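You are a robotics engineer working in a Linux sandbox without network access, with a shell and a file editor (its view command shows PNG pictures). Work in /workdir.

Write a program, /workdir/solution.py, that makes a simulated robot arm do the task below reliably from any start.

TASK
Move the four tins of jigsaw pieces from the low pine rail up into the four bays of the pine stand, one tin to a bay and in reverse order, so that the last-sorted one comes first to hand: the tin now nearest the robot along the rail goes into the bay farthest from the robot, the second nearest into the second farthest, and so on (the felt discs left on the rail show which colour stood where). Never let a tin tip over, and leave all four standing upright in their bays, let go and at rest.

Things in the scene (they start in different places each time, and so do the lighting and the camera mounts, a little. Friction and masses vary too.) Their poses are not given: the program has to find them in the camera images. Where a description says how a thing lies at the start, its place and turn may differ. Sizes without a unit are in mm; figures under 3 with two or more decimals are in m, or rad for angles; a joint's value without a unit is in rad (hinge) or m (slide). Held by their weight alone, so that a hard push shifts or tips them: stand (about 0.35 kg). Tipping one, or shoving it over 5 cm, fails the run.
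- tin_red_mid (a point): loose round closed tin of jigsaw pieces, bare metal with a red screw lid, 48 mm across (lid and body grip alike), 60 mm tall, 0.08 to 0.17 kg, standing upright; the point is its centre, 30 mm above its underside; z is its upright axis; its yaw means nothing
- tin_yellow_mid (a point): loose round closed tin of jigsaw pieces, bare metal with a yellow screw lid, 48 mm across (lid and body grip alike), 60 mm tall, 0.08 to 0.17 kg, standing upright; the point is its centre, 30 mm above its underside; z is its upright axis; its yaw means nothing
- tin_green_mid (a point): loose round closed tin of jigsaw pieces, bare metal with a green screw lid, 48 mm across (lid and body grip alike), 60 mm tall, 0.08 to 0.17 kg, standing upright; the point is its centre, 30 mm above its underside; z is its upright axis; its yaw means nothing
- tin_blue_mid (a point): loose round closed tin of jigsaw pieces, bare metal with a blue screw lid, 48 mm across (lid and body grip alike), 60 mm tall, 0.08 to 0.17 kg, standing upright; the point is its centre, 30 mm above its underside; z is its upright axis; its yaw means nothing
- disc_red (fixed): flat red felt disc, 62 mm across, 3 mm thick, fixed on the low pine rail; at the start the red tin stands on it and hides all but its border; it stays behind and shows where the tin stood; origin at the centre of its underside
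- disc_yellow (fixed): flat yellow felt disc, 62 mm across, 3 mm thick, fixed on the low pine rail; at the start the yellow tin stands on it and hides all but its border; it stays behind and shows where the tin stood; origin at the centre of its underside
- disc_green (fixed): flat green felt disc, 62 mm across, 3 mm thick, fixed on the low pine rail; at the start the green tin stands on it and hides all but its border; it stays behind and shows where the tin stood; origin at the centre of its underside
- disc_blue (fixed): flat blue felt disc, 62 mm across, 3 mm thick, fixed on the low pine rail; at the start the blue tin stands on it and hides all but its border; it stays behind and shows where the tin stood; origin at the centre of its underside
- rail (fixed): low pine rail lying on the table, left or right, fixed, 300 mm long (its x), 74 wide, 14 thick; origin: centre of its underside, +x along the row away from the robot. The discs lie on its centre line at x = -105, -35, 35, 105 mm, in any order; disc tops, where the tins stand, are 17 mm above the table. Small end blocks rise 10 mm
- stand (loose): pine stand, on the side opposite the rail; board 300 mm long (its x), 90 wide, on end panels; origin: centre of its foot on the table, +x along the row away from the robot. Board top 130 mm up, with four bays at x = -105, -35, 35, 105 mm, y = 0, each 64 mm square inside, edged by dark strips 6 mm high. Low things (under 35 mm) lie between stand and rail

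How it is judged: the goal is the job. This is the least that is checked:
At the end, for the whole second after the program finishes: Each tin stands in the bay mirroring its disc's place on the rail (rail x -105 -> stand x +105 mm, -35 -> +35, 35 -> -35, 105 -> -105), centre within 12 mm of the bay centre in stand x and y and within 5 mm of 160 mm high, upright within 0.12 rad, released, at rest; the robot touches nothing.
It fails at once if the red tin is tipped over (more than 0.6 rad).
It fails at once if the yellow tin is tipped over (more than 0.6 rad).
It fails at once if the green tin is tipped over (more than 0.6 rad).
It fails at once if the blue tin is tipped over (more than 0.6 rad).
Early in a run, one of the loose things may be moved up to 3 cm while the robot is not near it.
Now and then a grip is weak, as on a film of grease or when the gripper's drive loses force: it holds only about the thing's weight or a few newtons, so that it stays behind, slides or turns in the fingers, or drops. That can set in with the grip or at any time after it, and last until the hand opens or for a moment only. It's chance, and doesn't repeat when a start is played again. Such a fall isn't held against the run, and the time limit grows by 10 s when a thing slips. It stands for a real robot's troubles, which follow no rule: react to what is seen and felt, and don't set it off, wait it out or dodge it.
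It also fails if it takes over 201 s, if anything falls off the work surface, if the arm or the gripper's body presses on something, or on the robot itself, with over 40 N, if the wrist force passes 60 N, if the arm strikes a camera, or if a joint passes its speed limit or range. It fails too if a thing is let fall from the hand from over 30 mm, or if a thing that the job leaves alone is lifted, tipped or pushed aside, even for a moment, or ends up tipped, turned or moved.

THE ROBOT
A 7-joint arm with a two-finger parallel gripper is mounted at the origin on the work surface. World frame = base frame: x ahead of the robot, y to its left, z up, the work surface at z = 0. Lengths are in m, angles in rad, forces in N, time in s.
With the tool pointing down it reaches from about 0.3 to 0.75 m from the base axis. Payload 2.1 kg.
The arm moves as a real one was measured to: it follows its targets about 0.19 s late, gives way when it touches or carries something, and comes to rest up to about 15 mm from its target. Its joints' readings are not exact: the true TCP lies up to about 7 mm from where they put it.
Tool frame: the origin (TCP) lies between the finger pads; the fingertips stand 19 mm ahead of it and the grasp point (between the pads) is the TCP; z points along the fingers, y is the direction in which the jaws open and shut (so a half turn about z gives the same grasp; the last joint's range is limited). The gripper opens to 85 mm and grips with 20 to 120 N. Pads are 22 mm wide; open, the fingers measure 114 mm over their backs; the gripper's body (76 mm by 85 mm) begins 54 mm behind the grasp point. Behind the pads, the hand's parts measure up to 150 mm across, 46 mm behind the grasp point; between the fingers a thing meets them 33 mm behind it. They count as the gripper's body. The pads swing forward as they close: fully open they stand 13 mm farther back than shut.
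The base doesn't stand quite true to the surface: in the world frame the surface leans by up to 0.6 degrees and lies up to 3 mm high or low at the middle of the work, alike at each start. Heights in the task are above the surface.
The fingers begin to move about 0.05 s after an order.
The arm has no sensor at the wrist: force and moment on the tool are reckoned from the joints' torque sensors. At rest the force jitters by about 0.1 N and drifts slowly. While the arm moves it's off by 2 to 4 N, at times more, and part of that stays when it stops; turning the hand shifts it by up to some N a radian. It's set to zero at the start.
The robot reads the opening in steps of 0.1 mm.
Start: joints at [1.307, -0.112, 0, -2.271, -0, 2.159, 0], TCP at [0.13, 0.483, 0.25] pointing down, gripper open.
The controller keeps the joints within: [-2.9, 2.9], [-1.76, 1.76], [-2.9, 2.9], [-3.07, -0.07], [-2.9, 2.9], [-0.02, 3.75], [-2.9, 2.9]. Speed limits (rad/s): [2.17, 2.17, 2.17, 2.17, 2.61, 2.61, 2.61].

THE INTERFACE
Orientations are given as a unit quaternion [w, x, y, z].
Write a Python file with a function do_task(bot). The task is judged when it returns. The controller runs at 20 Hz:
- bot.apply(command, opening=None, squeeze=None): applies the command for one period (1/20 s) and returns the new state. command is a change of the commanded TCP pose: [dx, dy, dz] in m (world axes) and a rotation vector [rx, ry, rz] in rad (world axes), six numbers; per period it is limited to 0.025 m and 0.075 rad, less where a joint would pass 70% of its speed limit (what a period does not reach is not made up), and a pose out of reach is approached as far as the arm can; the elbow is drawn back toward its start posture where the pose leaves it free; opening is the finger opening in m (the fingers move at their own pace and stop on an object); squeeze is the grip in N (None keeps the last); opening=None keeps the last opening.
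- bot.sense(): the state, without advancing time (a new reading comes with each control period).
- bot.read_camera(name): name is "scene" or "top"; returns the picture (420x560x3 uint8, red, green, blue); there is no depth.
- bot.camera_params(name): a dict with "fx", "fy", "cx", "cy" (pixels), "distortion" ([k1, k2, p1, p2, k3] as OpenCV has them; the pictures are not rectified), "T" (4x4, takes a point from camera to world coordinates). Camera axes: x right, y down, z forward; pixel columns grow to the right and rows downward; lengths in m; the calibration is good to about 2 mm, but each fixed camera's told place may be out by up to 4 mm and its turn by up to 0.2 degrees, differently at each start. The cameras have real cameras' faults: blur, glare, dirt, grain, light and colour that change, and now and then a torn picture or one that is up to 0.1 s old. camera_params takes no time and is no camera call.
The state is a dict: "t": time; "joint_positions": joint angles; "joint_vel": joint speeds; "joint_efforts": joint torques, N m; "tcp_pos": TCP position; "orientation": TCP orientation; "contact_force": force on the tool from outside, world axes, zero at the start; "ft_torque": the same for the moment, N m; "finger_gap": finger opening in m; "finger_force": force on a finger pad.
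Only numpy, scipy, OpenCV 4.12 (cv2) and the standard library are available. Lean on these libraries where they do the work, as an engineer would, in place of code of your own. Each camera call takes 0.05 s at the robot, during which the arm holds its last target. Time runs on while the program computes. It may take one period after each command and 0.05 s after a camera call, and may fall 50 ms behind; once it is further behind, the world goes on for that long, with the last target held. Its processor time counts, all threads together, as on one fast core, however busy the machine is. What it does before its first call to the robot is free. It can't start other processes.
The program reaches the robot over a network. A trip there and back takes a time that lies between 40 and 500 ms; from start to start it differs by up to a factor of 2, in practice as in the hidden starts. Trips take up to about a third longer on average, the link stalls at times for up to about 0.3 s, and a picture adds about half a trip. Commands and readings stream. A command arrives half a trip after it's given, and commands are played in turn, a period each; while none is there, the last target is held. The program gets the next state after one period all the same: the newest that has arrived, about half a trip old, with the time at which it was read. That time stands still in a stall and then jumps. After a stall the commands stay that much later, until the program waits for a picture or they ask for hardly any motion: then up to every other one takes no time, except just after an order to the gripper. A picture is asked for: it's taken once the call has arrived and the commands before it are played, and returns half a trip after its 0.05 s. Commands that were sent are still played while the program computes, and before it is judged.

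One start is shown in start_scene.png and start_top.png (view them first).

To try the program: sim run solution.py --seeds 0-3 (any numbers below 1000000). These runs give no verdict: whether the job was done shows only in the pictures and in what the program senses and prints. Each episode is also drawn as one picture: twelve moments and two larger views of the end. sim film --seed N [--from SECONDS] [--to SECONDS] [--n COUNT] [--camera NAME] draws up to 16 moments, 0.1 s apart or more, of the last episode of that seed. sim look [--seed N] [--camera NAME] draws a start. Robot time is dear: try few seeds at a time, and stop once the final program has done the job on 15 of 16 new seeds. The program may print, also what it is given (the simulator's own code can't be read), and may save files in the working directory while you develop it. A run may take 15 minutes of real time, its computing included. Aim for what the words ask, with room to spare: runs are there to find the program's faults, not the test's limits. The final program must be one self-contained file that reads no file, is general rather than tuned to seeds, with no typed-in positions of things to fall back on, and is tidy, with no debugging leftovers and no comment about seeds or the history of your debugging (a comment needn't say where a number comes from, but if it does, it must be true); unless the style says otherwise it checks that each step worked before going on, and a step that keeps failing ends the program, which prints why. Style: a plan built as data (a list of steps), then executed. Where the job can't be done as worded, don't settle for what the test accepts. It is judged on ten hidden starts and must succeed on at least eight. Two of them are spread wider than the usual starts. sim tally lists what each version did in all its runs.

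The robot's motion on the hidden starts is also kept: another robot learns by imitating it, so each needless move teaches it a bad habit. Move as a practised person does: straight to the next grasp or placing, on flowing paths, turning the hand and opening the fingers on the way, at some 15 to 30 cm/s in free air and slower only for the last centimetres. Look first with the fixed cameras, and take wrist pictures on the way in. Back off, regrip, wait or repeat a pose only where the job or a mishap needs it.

View /workdir/start_scene.png

View /workdir/start_top.png

```bash
cd /workdir; ls -la; sim --help; nproc; python3 -V
```

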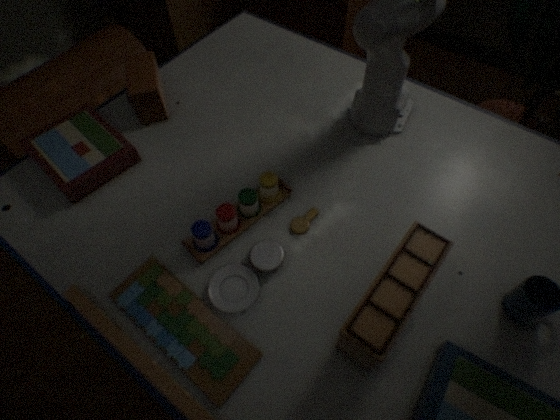

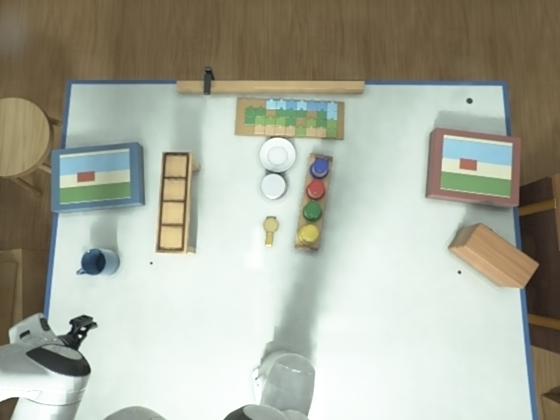

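```text
total 628
drwxr-xr-x  3 agent agent   4096 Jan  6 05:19 .
drwxr-xr-x 23 root  root    4096 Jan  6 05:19 ..
drwxr-xr-x  2 agent agent   4096 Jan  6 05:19 pics
-rw-r--r--  1 agent agent 403277 Jan  1  1970 start_scene.png
-rw-r--r--  1 agent agent 222196 Jan  1  1970 start_top.png
usage: sim [-h] {run,look,film,tally} ...

positional arguments:
  {run,look,film,tally}

options:
  -h, --help            show this help message and exit
4
Python 3.13.15
```

```bash
cd /workdir; for c in run look film tally; do sim $c --help; done; ls pics
cat > probe.py <<'E'
import numpy as np, cv2, pickle, time
def do_task(bot):
    s=bot.sense(); print(s)
    d={'p':{n:bot.camera_params(n) for n in('scene','top')},'im':{'scene':[],'top':[]}}
    print(d['p'])
    for i in range(4):
        for n in('scene','top'):
            d['im'][n].append(bot.read_camera(n)); print(bot.sense()['t'])
    k=int(abs(d['p']['top']['T'][0][3]*1e7))%100000
    pickle.dump(d,open(f'data/p{k}.pkl','wb')); print('saved',k)
E
mkdir -p data; sim run probe.py --seeds 0-1
```

```text
usage: sim run [-h] [--seeds SEEDS] [--film] program

positional arguments:
  program

options:
  -h, --help     show this help message and exit
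  --seeds SEEDS
  --film
usage: sim look [-h] [--seed SEED] [--camera CAMERA]

options:
  -h, --help       show this help message and exit
  --seed SEED
  --camera CAMERA
usage: sim film [-h] [--seed SEED] [--from START] [--to STOP] [--n N]
                [--camera CAMERA]

options:
  -h, --help       show this help message and exit
  --seed SEED
  --from START
  --to STOP
  --n N
  --camera CAMERA
usage: sim tally [-h] [program]

positional arguments:
  program

options:
  -h, --help  show this help message and exit
seed 0: ran (5.4 s)
  peaks (forces smoothed over 0.04 s; joint_speed as a share of its limit): {'wrist_N': 0.03, 'joint_speed': 0.0}
  printed:
    {'t': 0.0, 'joint_positions': array([ 1.30699665e+00, -1.11267619e-01,  6.92765225e-06, -2.27143101e+00,
           -9.34265241e-08,  2.15918748e+00,  6.71074219e-06]), 'joint_vel': array([-0.00181191, -0.00077381, -0.00142826, -0.00010289,  0.00094164,
            0.0022599 ,  0.00021111]), 'joint_efforts': array([ -0.07136558, -26.1557972 ,  -0.17348527,  22.61371385,
             0.58143167,   2.51250687,   0.02670925]), 'tcp_pos': array([0.13029891, 0.48243307, 0.24986181]), 'orientation': array([ 2.96999896e-04,  7.93961628e-01,  6.07967676e-01, -3.87158408e-04]), 'contact_force': array([0., 0., 0.]), 'ft_torque': array([-0.00265125, -0.00171493, -0.00398791]), 'finger_force': 0.0, 'finger_gap': 0.085344}
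    {'scene': {'fx': 376.075, 'fy': 375.90000000000003, 'cx': 280.375, 'cy': 209.85, 'distortion': array([-0.028 ,  0.0185,  0.    ,  0.    ,  0.    ]), 'T': array([[-0.62334254,  0.65180577, -0.43196448,  0.87316197],
           [ 0.78193905,  0.52236293, -0.34015922,  0.33003965],
           [ 0.00392449, -0.54980561, -0.83528342,  0.83163307],
           [ 0.        ,  0.        ,  0.        ,  1.        ]])}, 'top': {'fx': 384.58, 'fy': 384.58, 'cx': 279.5, 'cy': 209.5, 'distortion': array([-0.05,  0.06,  0.  ,  0.  ,  0.  ]), 'T': array([[-0.00586895, -0.98632021,  0.16473617,  0.29539102],
           [-0.99995585,  0.00457968, -0.00820502,  0.00705957],
           [ 0.00733834, -0.16477705, -0.98630354,  1.18774975],
           [ 0.        ,  0.        ,  0.        ,  1.        ]])}}
    0.3417
    0.85
    1.3333
    1.8417
    2.35
    2.9083
    3.4333
    3.8917
    saved 53910
seed 1: ran (5.52 s)
  peaks (forces smoothed over 0.04 s; joint_speed as a share of its limit): {'wrist_N': 0.03, 'joint_speed': 0.0}
  printed:
    {'t': 0.0, 'joint_positions': array([ 1.30700099e+00, -1.11263643e-01,  8.78001117e-07, -2.27143532e+00,
            1.13198991e-06,  2.15919895e+00, -1.86352486e-06]), 'joint_vel': array([-0.00155146, -0.00011237,  0.00196974,  0.00143788,  0.00116521,
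            0.000908  ,  0.00072137]), 'joint_efforts': array([ -0.06985485, -26.14455595,  -0.16808119,  22.6270953 ,
             0.59144524,   2.51682429,   0.02653324]), 'tcp_pos': array([0.13029971, 0.4824338 , 0.24985887]), 'orientation': array([ 2.95359853e-04,  7.93959738e-01,  6.07970145e-01, -3.86411242e-04]), 'contact_force': array([0., 0., 0.]), 'ft_torque': array([ 0.0039353 , -0.0090038 ,  0.00266386]), 'finger_force': 0.0, 'finger_gap': 0.085344}
    {'scene': {'fx': 376.075, 'fy': 375.90000000000003, 'cx': 280.375, 'cy': 209.85, 'distortion': array([-0.028 ,  0.0185,  0.    ,  0.    ,  0.    ]), 'T': array([[-0.57936589,  0.67853725, -0.45157765,  0.87496273],
           [ 0.81506383,  0.48399689, -0.31846186,  0.30784565],
           [ 0.00247394, -0.55257055, -0.83346246,  0.79528639],
           [ 0.        ,  0.        ,  0.        ,  1.        ]])}, 'top': {'fx': 384.58, 'fy': 384.58, 'cx': 279.5, 'cy': 209.5, 'distortion': array([-0.05,  0.06,  0.  ,  0.  ,  0.  ]), 'T': array([[-0.01995084, -0.98472064,  0.17299489,  0.28043782],
           [-0.99979794,  0.01922467, -0.00587232,  0.01699912],
           [ 0.00245683, -0.17307709, -0.98490522,  1.21039643],
           [ 0.        ,  0.        ,  0.        ,  1.        ]])}}
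    0.375
    0.8083
    1.3
    1.9333
    2.4667
    3.0
    3.5667
    4.075
    saved 4378
2 run
```

```bash
cd /workdir; sed -i 's/s=bot.sense(); print(s)/pass/; s/    print(d\[.p.\])//; s/; print(bot.sense()\[.t.\])//; s/range(4)/range(3)/' probe.py; sim run probe.py --seeds 2-11 | grep -E "seed|saved"; ls pics; sim look --seed 1; sim look --seed 1 --camera foo
cat > v.py <<'E'
import pickle,glob,cv2,numpy as np,os
fs=sorted(glob.glob('data/p*.pkl'),key=os.path.getmtime)
for i,f in enumerate(fs): os.rename(f,f'data/s{i}.pkl')
for n in('scene','top'):
    ims=[pickle.load(open(f'data/s{i}.pkl','rb'))['im'][n][0][...,::-1] for i in range(12)]
    cv2.imwrite(f'all_{n}.png',np.vstack([np.hstack(ims[i:i+3]) for i in range(0,12,3)]))
E
python3 v.py
```

View /workdir/all_top.png

View /workdir/all_scene.png

```text
seed 2: ran (3.49 s)
    saved 1244
seed 3: ran (3.34 s)
    saved 33916
seed 4: ran (3.33 s)
    saved 10987
seed 5: ran (3.53 s)
    saved 93221
seed 6: ran (3.9 s)
    saved 73766
seed 7: ran (4.09 s)
    saved 76792
seed 8: ran (4.28 s)
    saved 13758
seed 9: ran (3.25 s)
    saved 85120
seed 10: ran (3.86 s)
    saved 60888
seed 11: ran (4.36 s)
    saved 74857
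picture: /workdir/pics/look_1.png
refused: cameras: scene, top
```

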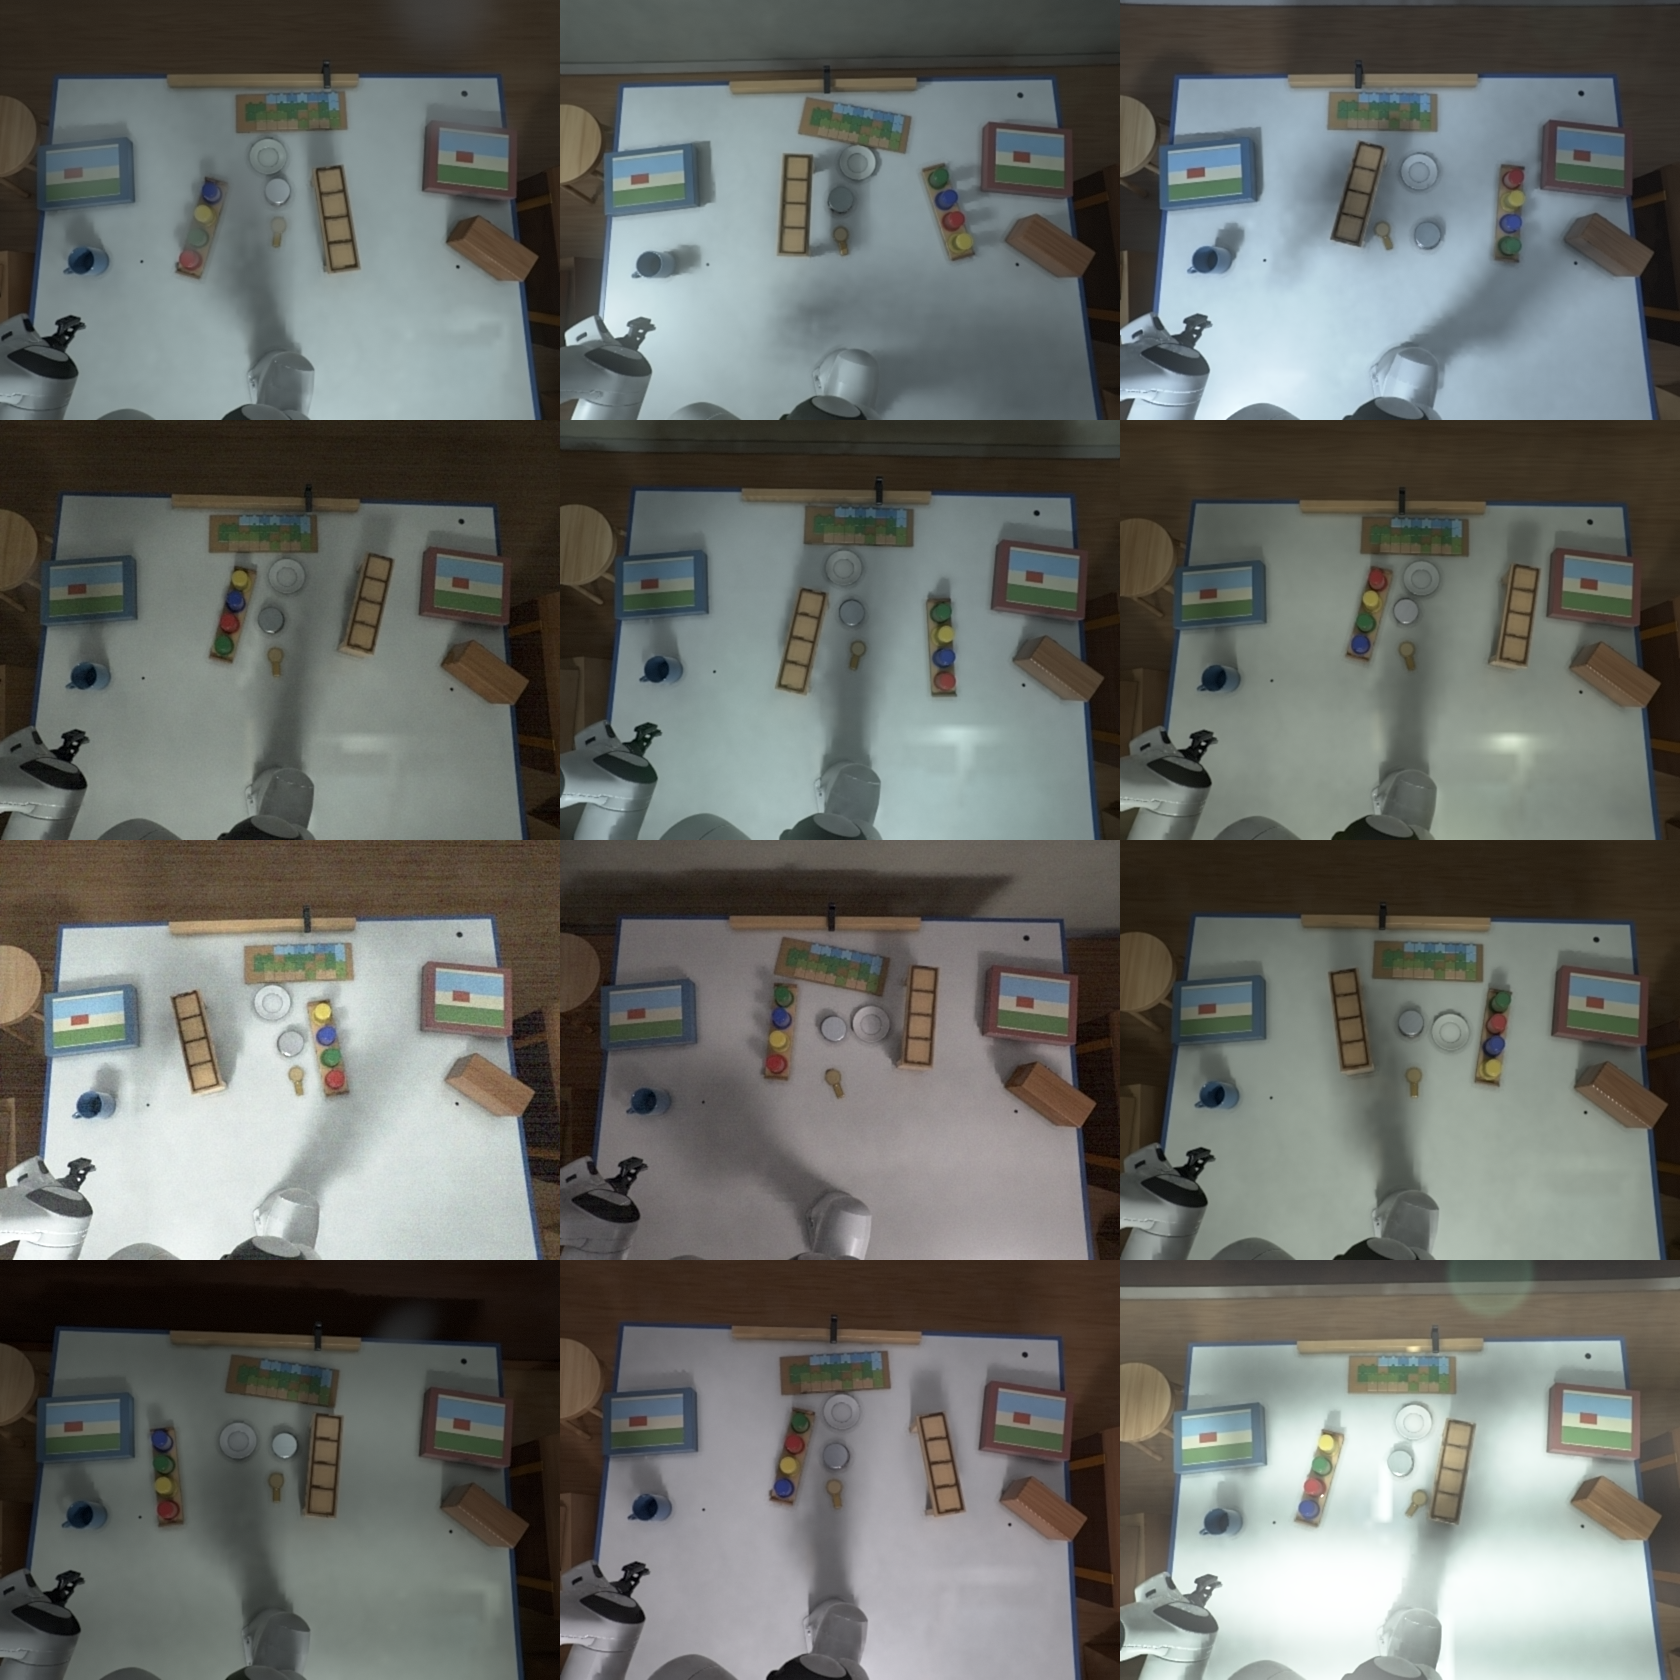

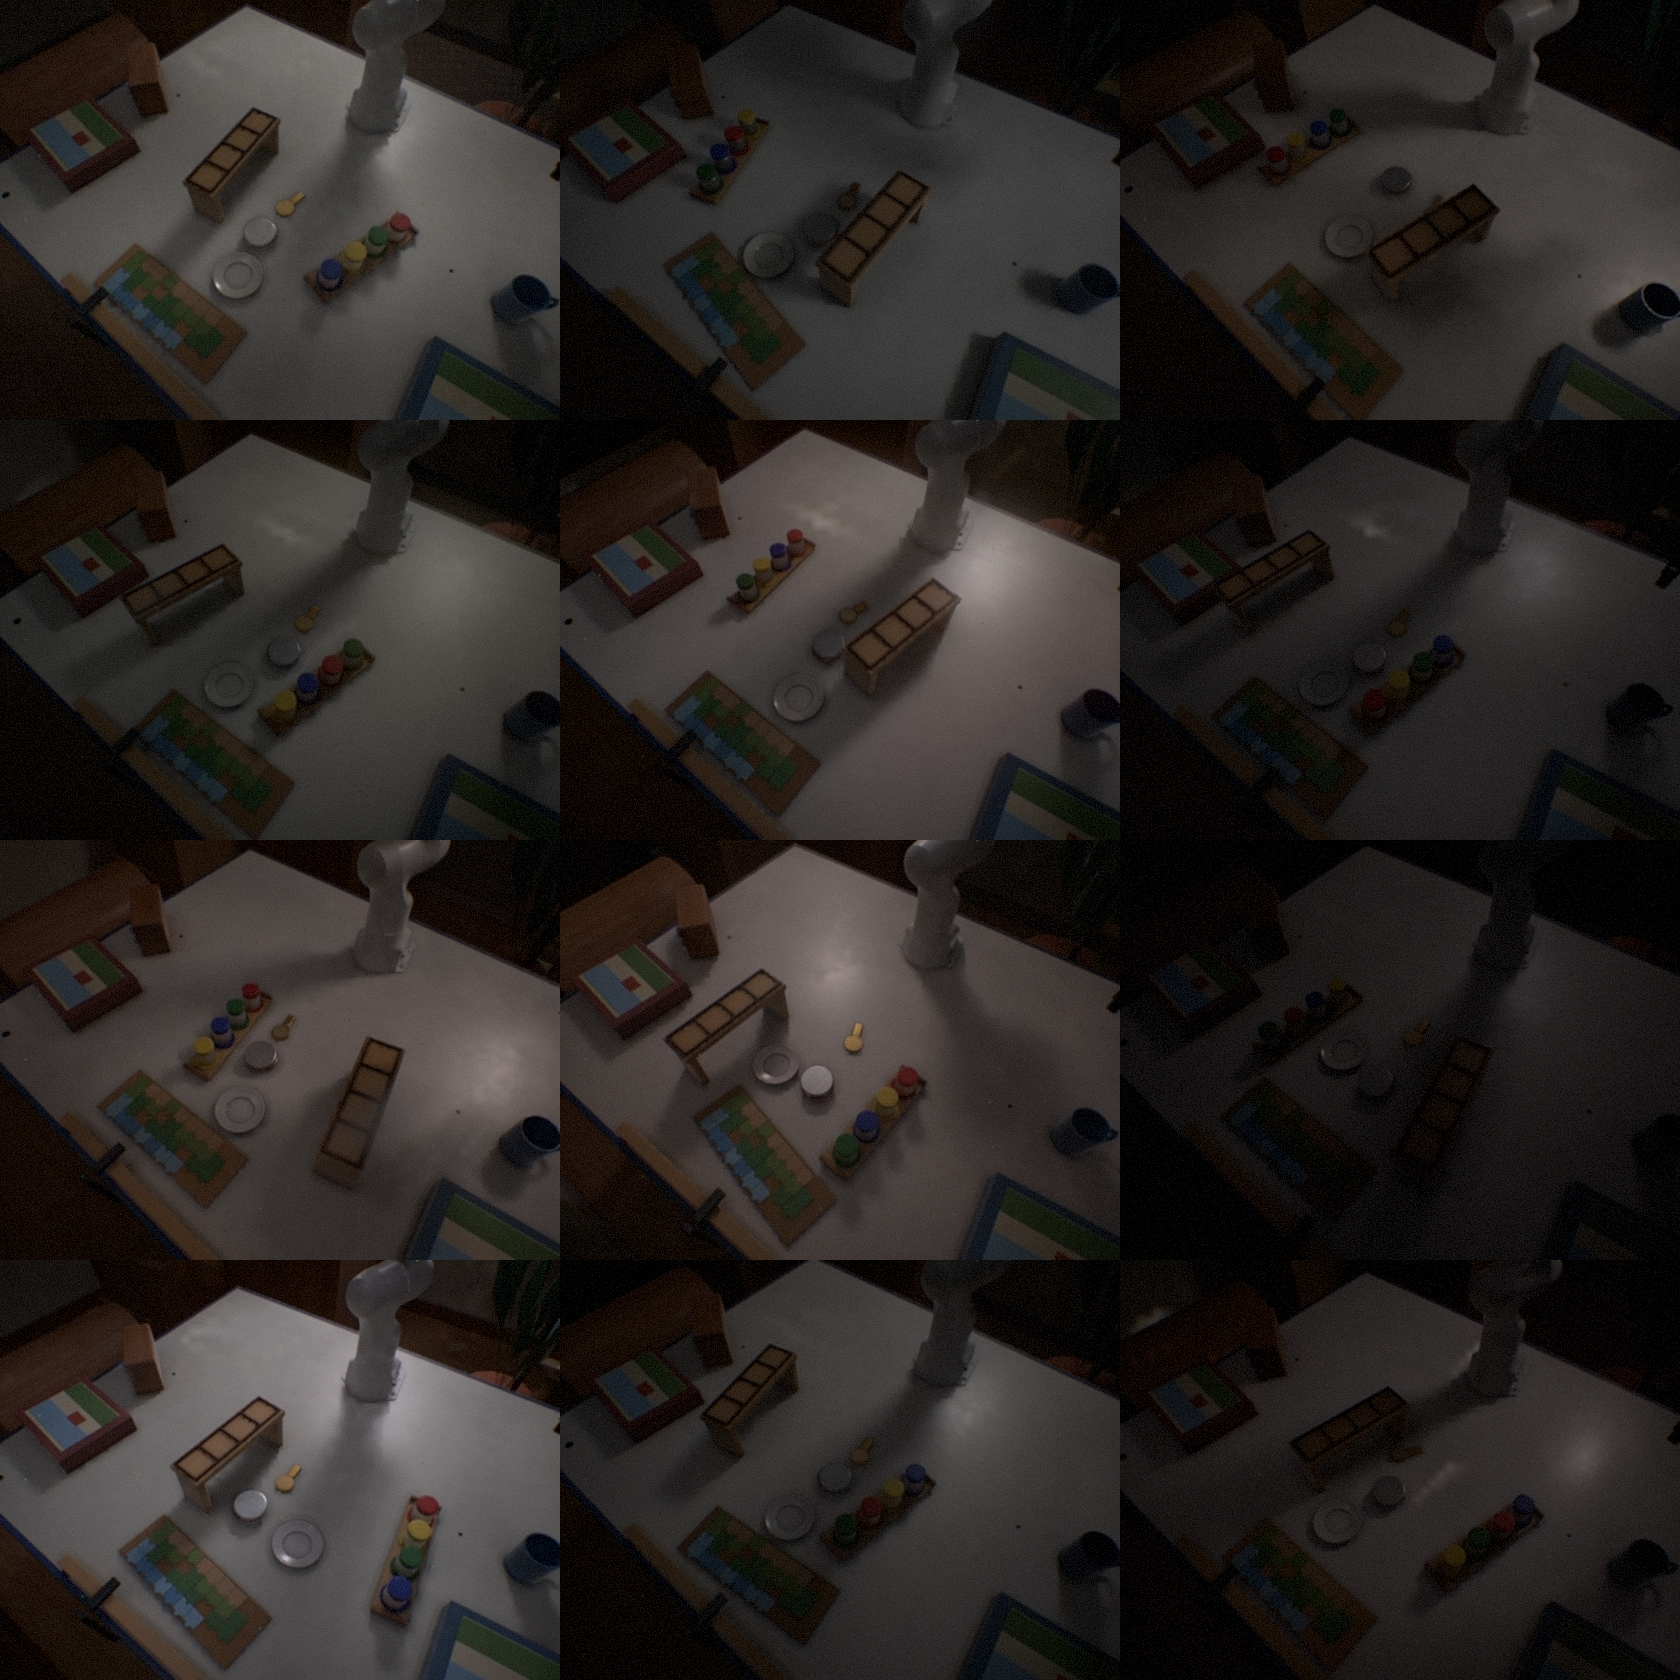

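```bash
cd /workdir; cat > v2.py <<'E'
import pickle,glob,cv2,numpy as np,os
def proj(p,P):
    T=np.linalg.inv(p['T']);c=P@T[:3,:3].T+T[:3,3];x=c[...,0]/c[...,2];y=c[...,1]/c[...,2];r=x*x+y*y;k=p['distortion'];f=1+k[0]*r+k[1]*r*r
    return (p['fx']*x*f+p['cx']).astype('f'),(p['fy']*y*f+p['cy']).astype('f')
rows=[]
for i in (0,2,6):
    d=pickle.load(open(f'data/s{i}.pkl','rb'));r=[]
    for n in('top','scene'):
        im=np.mean(d['im'][n],0).astype('f')
        X,Y=np.meshgrid(np.arange(.78,.3,-.001),np.arange(.42,-.42,-.001),indexing='ij')
        u,v=proj(d['p'][n],np.dstack([X,Y,X*0+.133]))
        o=cv2.remap(im,u,v,cv2.INTER_CUBIC);o*=220/np.percentile(o,95);r.append(o.clip(0,255).astype('uint8')[...,::-1])
    rows.append(np.hstack(r))
cv2.imwrite('o.png',np.vstack(rows))
E
python3 v2.py
```

View /workdir/o.png

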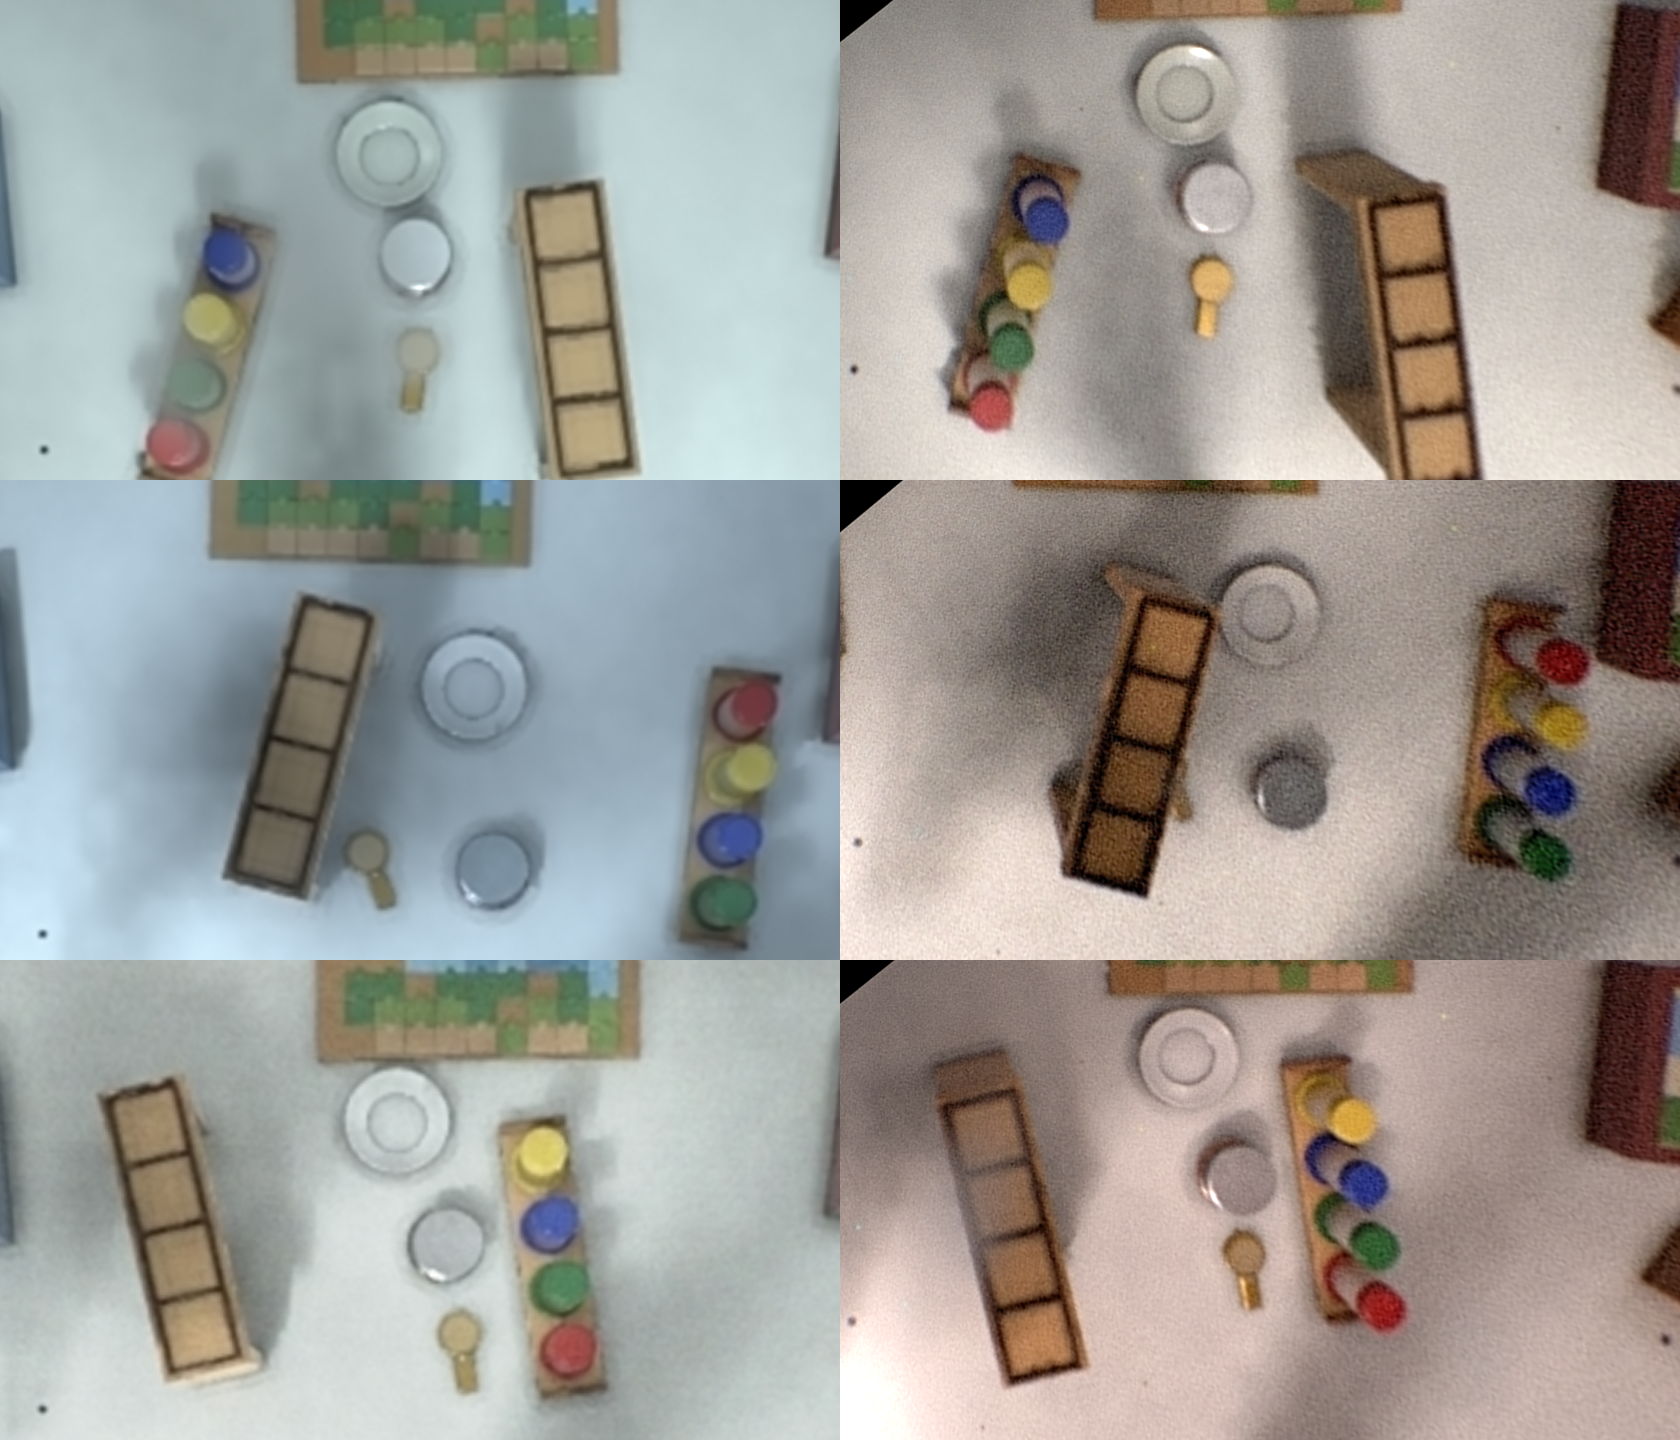

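```bash
cd /workdir; cat > v3.py <<'E'
import pickle,cv2,numpy as np
o=[]
for i,n,x,y in((9,'scene',350,225),(7,'scene',245,215),(0,'top',140,150),(2,'top',330,140),(4,'top',320,160),(11,'top',140,150)):
    im=np.mean(pickle.load(open(f'data/s{i}.pkl','rb'))['im'][n],0)[y:y+140,x:x+130]
    im=im*230/np.percentile(im,97);o.append(cv2.resize(im.clip(0,255).astype('uint8')[...,::-1],None,fx=4,fy=4,interpolation=cv2.INTER_CUBIC))
cv2.imwrite('o.png',np.vstack([np.hstack(o[:3]),np.hstack(o[3:])]))
for i in range(12):
    d=pickle.load(open(f'data/s{i}.pkl','rb'))
    print(i,[(n,d['p'][n]['T'][:3,3].round(3).tolist(),[int(np.median(a[150:300,150:400])) for a in d['im'][n]],round(np.std(d['im'][n][0][150:300,150:400].astype(float)-d['im'][n][1][150:300,150:400])/1.41,1)) for n in('top','scene')])
E
python3 v3.py
```

View /workdir/o.png

```text
0 [('top', [0.295, 0.007, 1.188], [127, 127, 127, 127], np.float64(0.5)), ('scene', [0.873, 0.33, 0.832], [71, 59, 63, 55], np.float64(4.6))]
1 [('top', [0.28, 0.017, 1.21], [138, 138, 138, 138], np.float64(0.5)), ('scene', [0.875, 0.308, 0.795], [47, 51, 42, 42], np.float64(4.3))]
2 [('top', [0.289, 0.029, 1.202], [149, 149, 149], np.float64(0.5)), ('scene', [0.878, 0.316, 0.818], [41, 43, 41], np.float64(4.5))]
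3 [('top', [0.29, 0.035, 1.213], [118, 119, 119], np.float64(3.0)), ('scene', [0.893, 0.335, 0.819], [44, 44, 50], np.float64(4.2))]
4 [('top', [0.303, 0.018, 1.215], [130, 131, 130], np.float64(0.8)), ('scene', [0.892, 0.319, 0.821], [57, 47, 50], np.float64(4.4))]
5 [('top', [0.281, 0.004, 1.215], [126, 124, 125], np.float64(5.1)), ('scene', [0.889, 0.344, 0.818], [32, 37, 36], np.float64(5.0))]
6 [('top', [0.289, 0.016, 1.214], [194, 194, 194], np.float64(3.1)), ('scene', [0.882, 0.336, 0.805], [64, 67, 66], np.float64(3.6))]
7 [('top', [0.317, 0.003, 1.203], [130, 127, 129], np.float64(4.2)), ('scene', [0.874, 0.323, 0.824], [69, 74, 69], np.float64(3.6))]
8 [('top', [0.278, 0.009, 1.194], [133, 134, 133], np.float64(0.9)), ('scene', [0.868, 0.311, 0.794], [19, 19, 27], np.float64(6.0))]
9 [('top', [0.311, 0.027, 1.204], [93, 91, 91], np.float64(6.4)), ('scene', [0.905, 0.328, 0.794], [86, 78, 74], np.float64(3.4))]
10 [('top', [0.316, 0.009, 1.22], [149, 149, 149], np.float64(0.7)), ('scene', [0.876, 0.333, 0.816], [43, 32, 43], np.float64(5.2))]
11 [('top', [0.287, 0.01, 1.22], [217, 218, 209], np.float64(8.7)), ('scene', [0.868, 0.346, 0.818], [35, 30, 42], np.float64(5.2))]
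```

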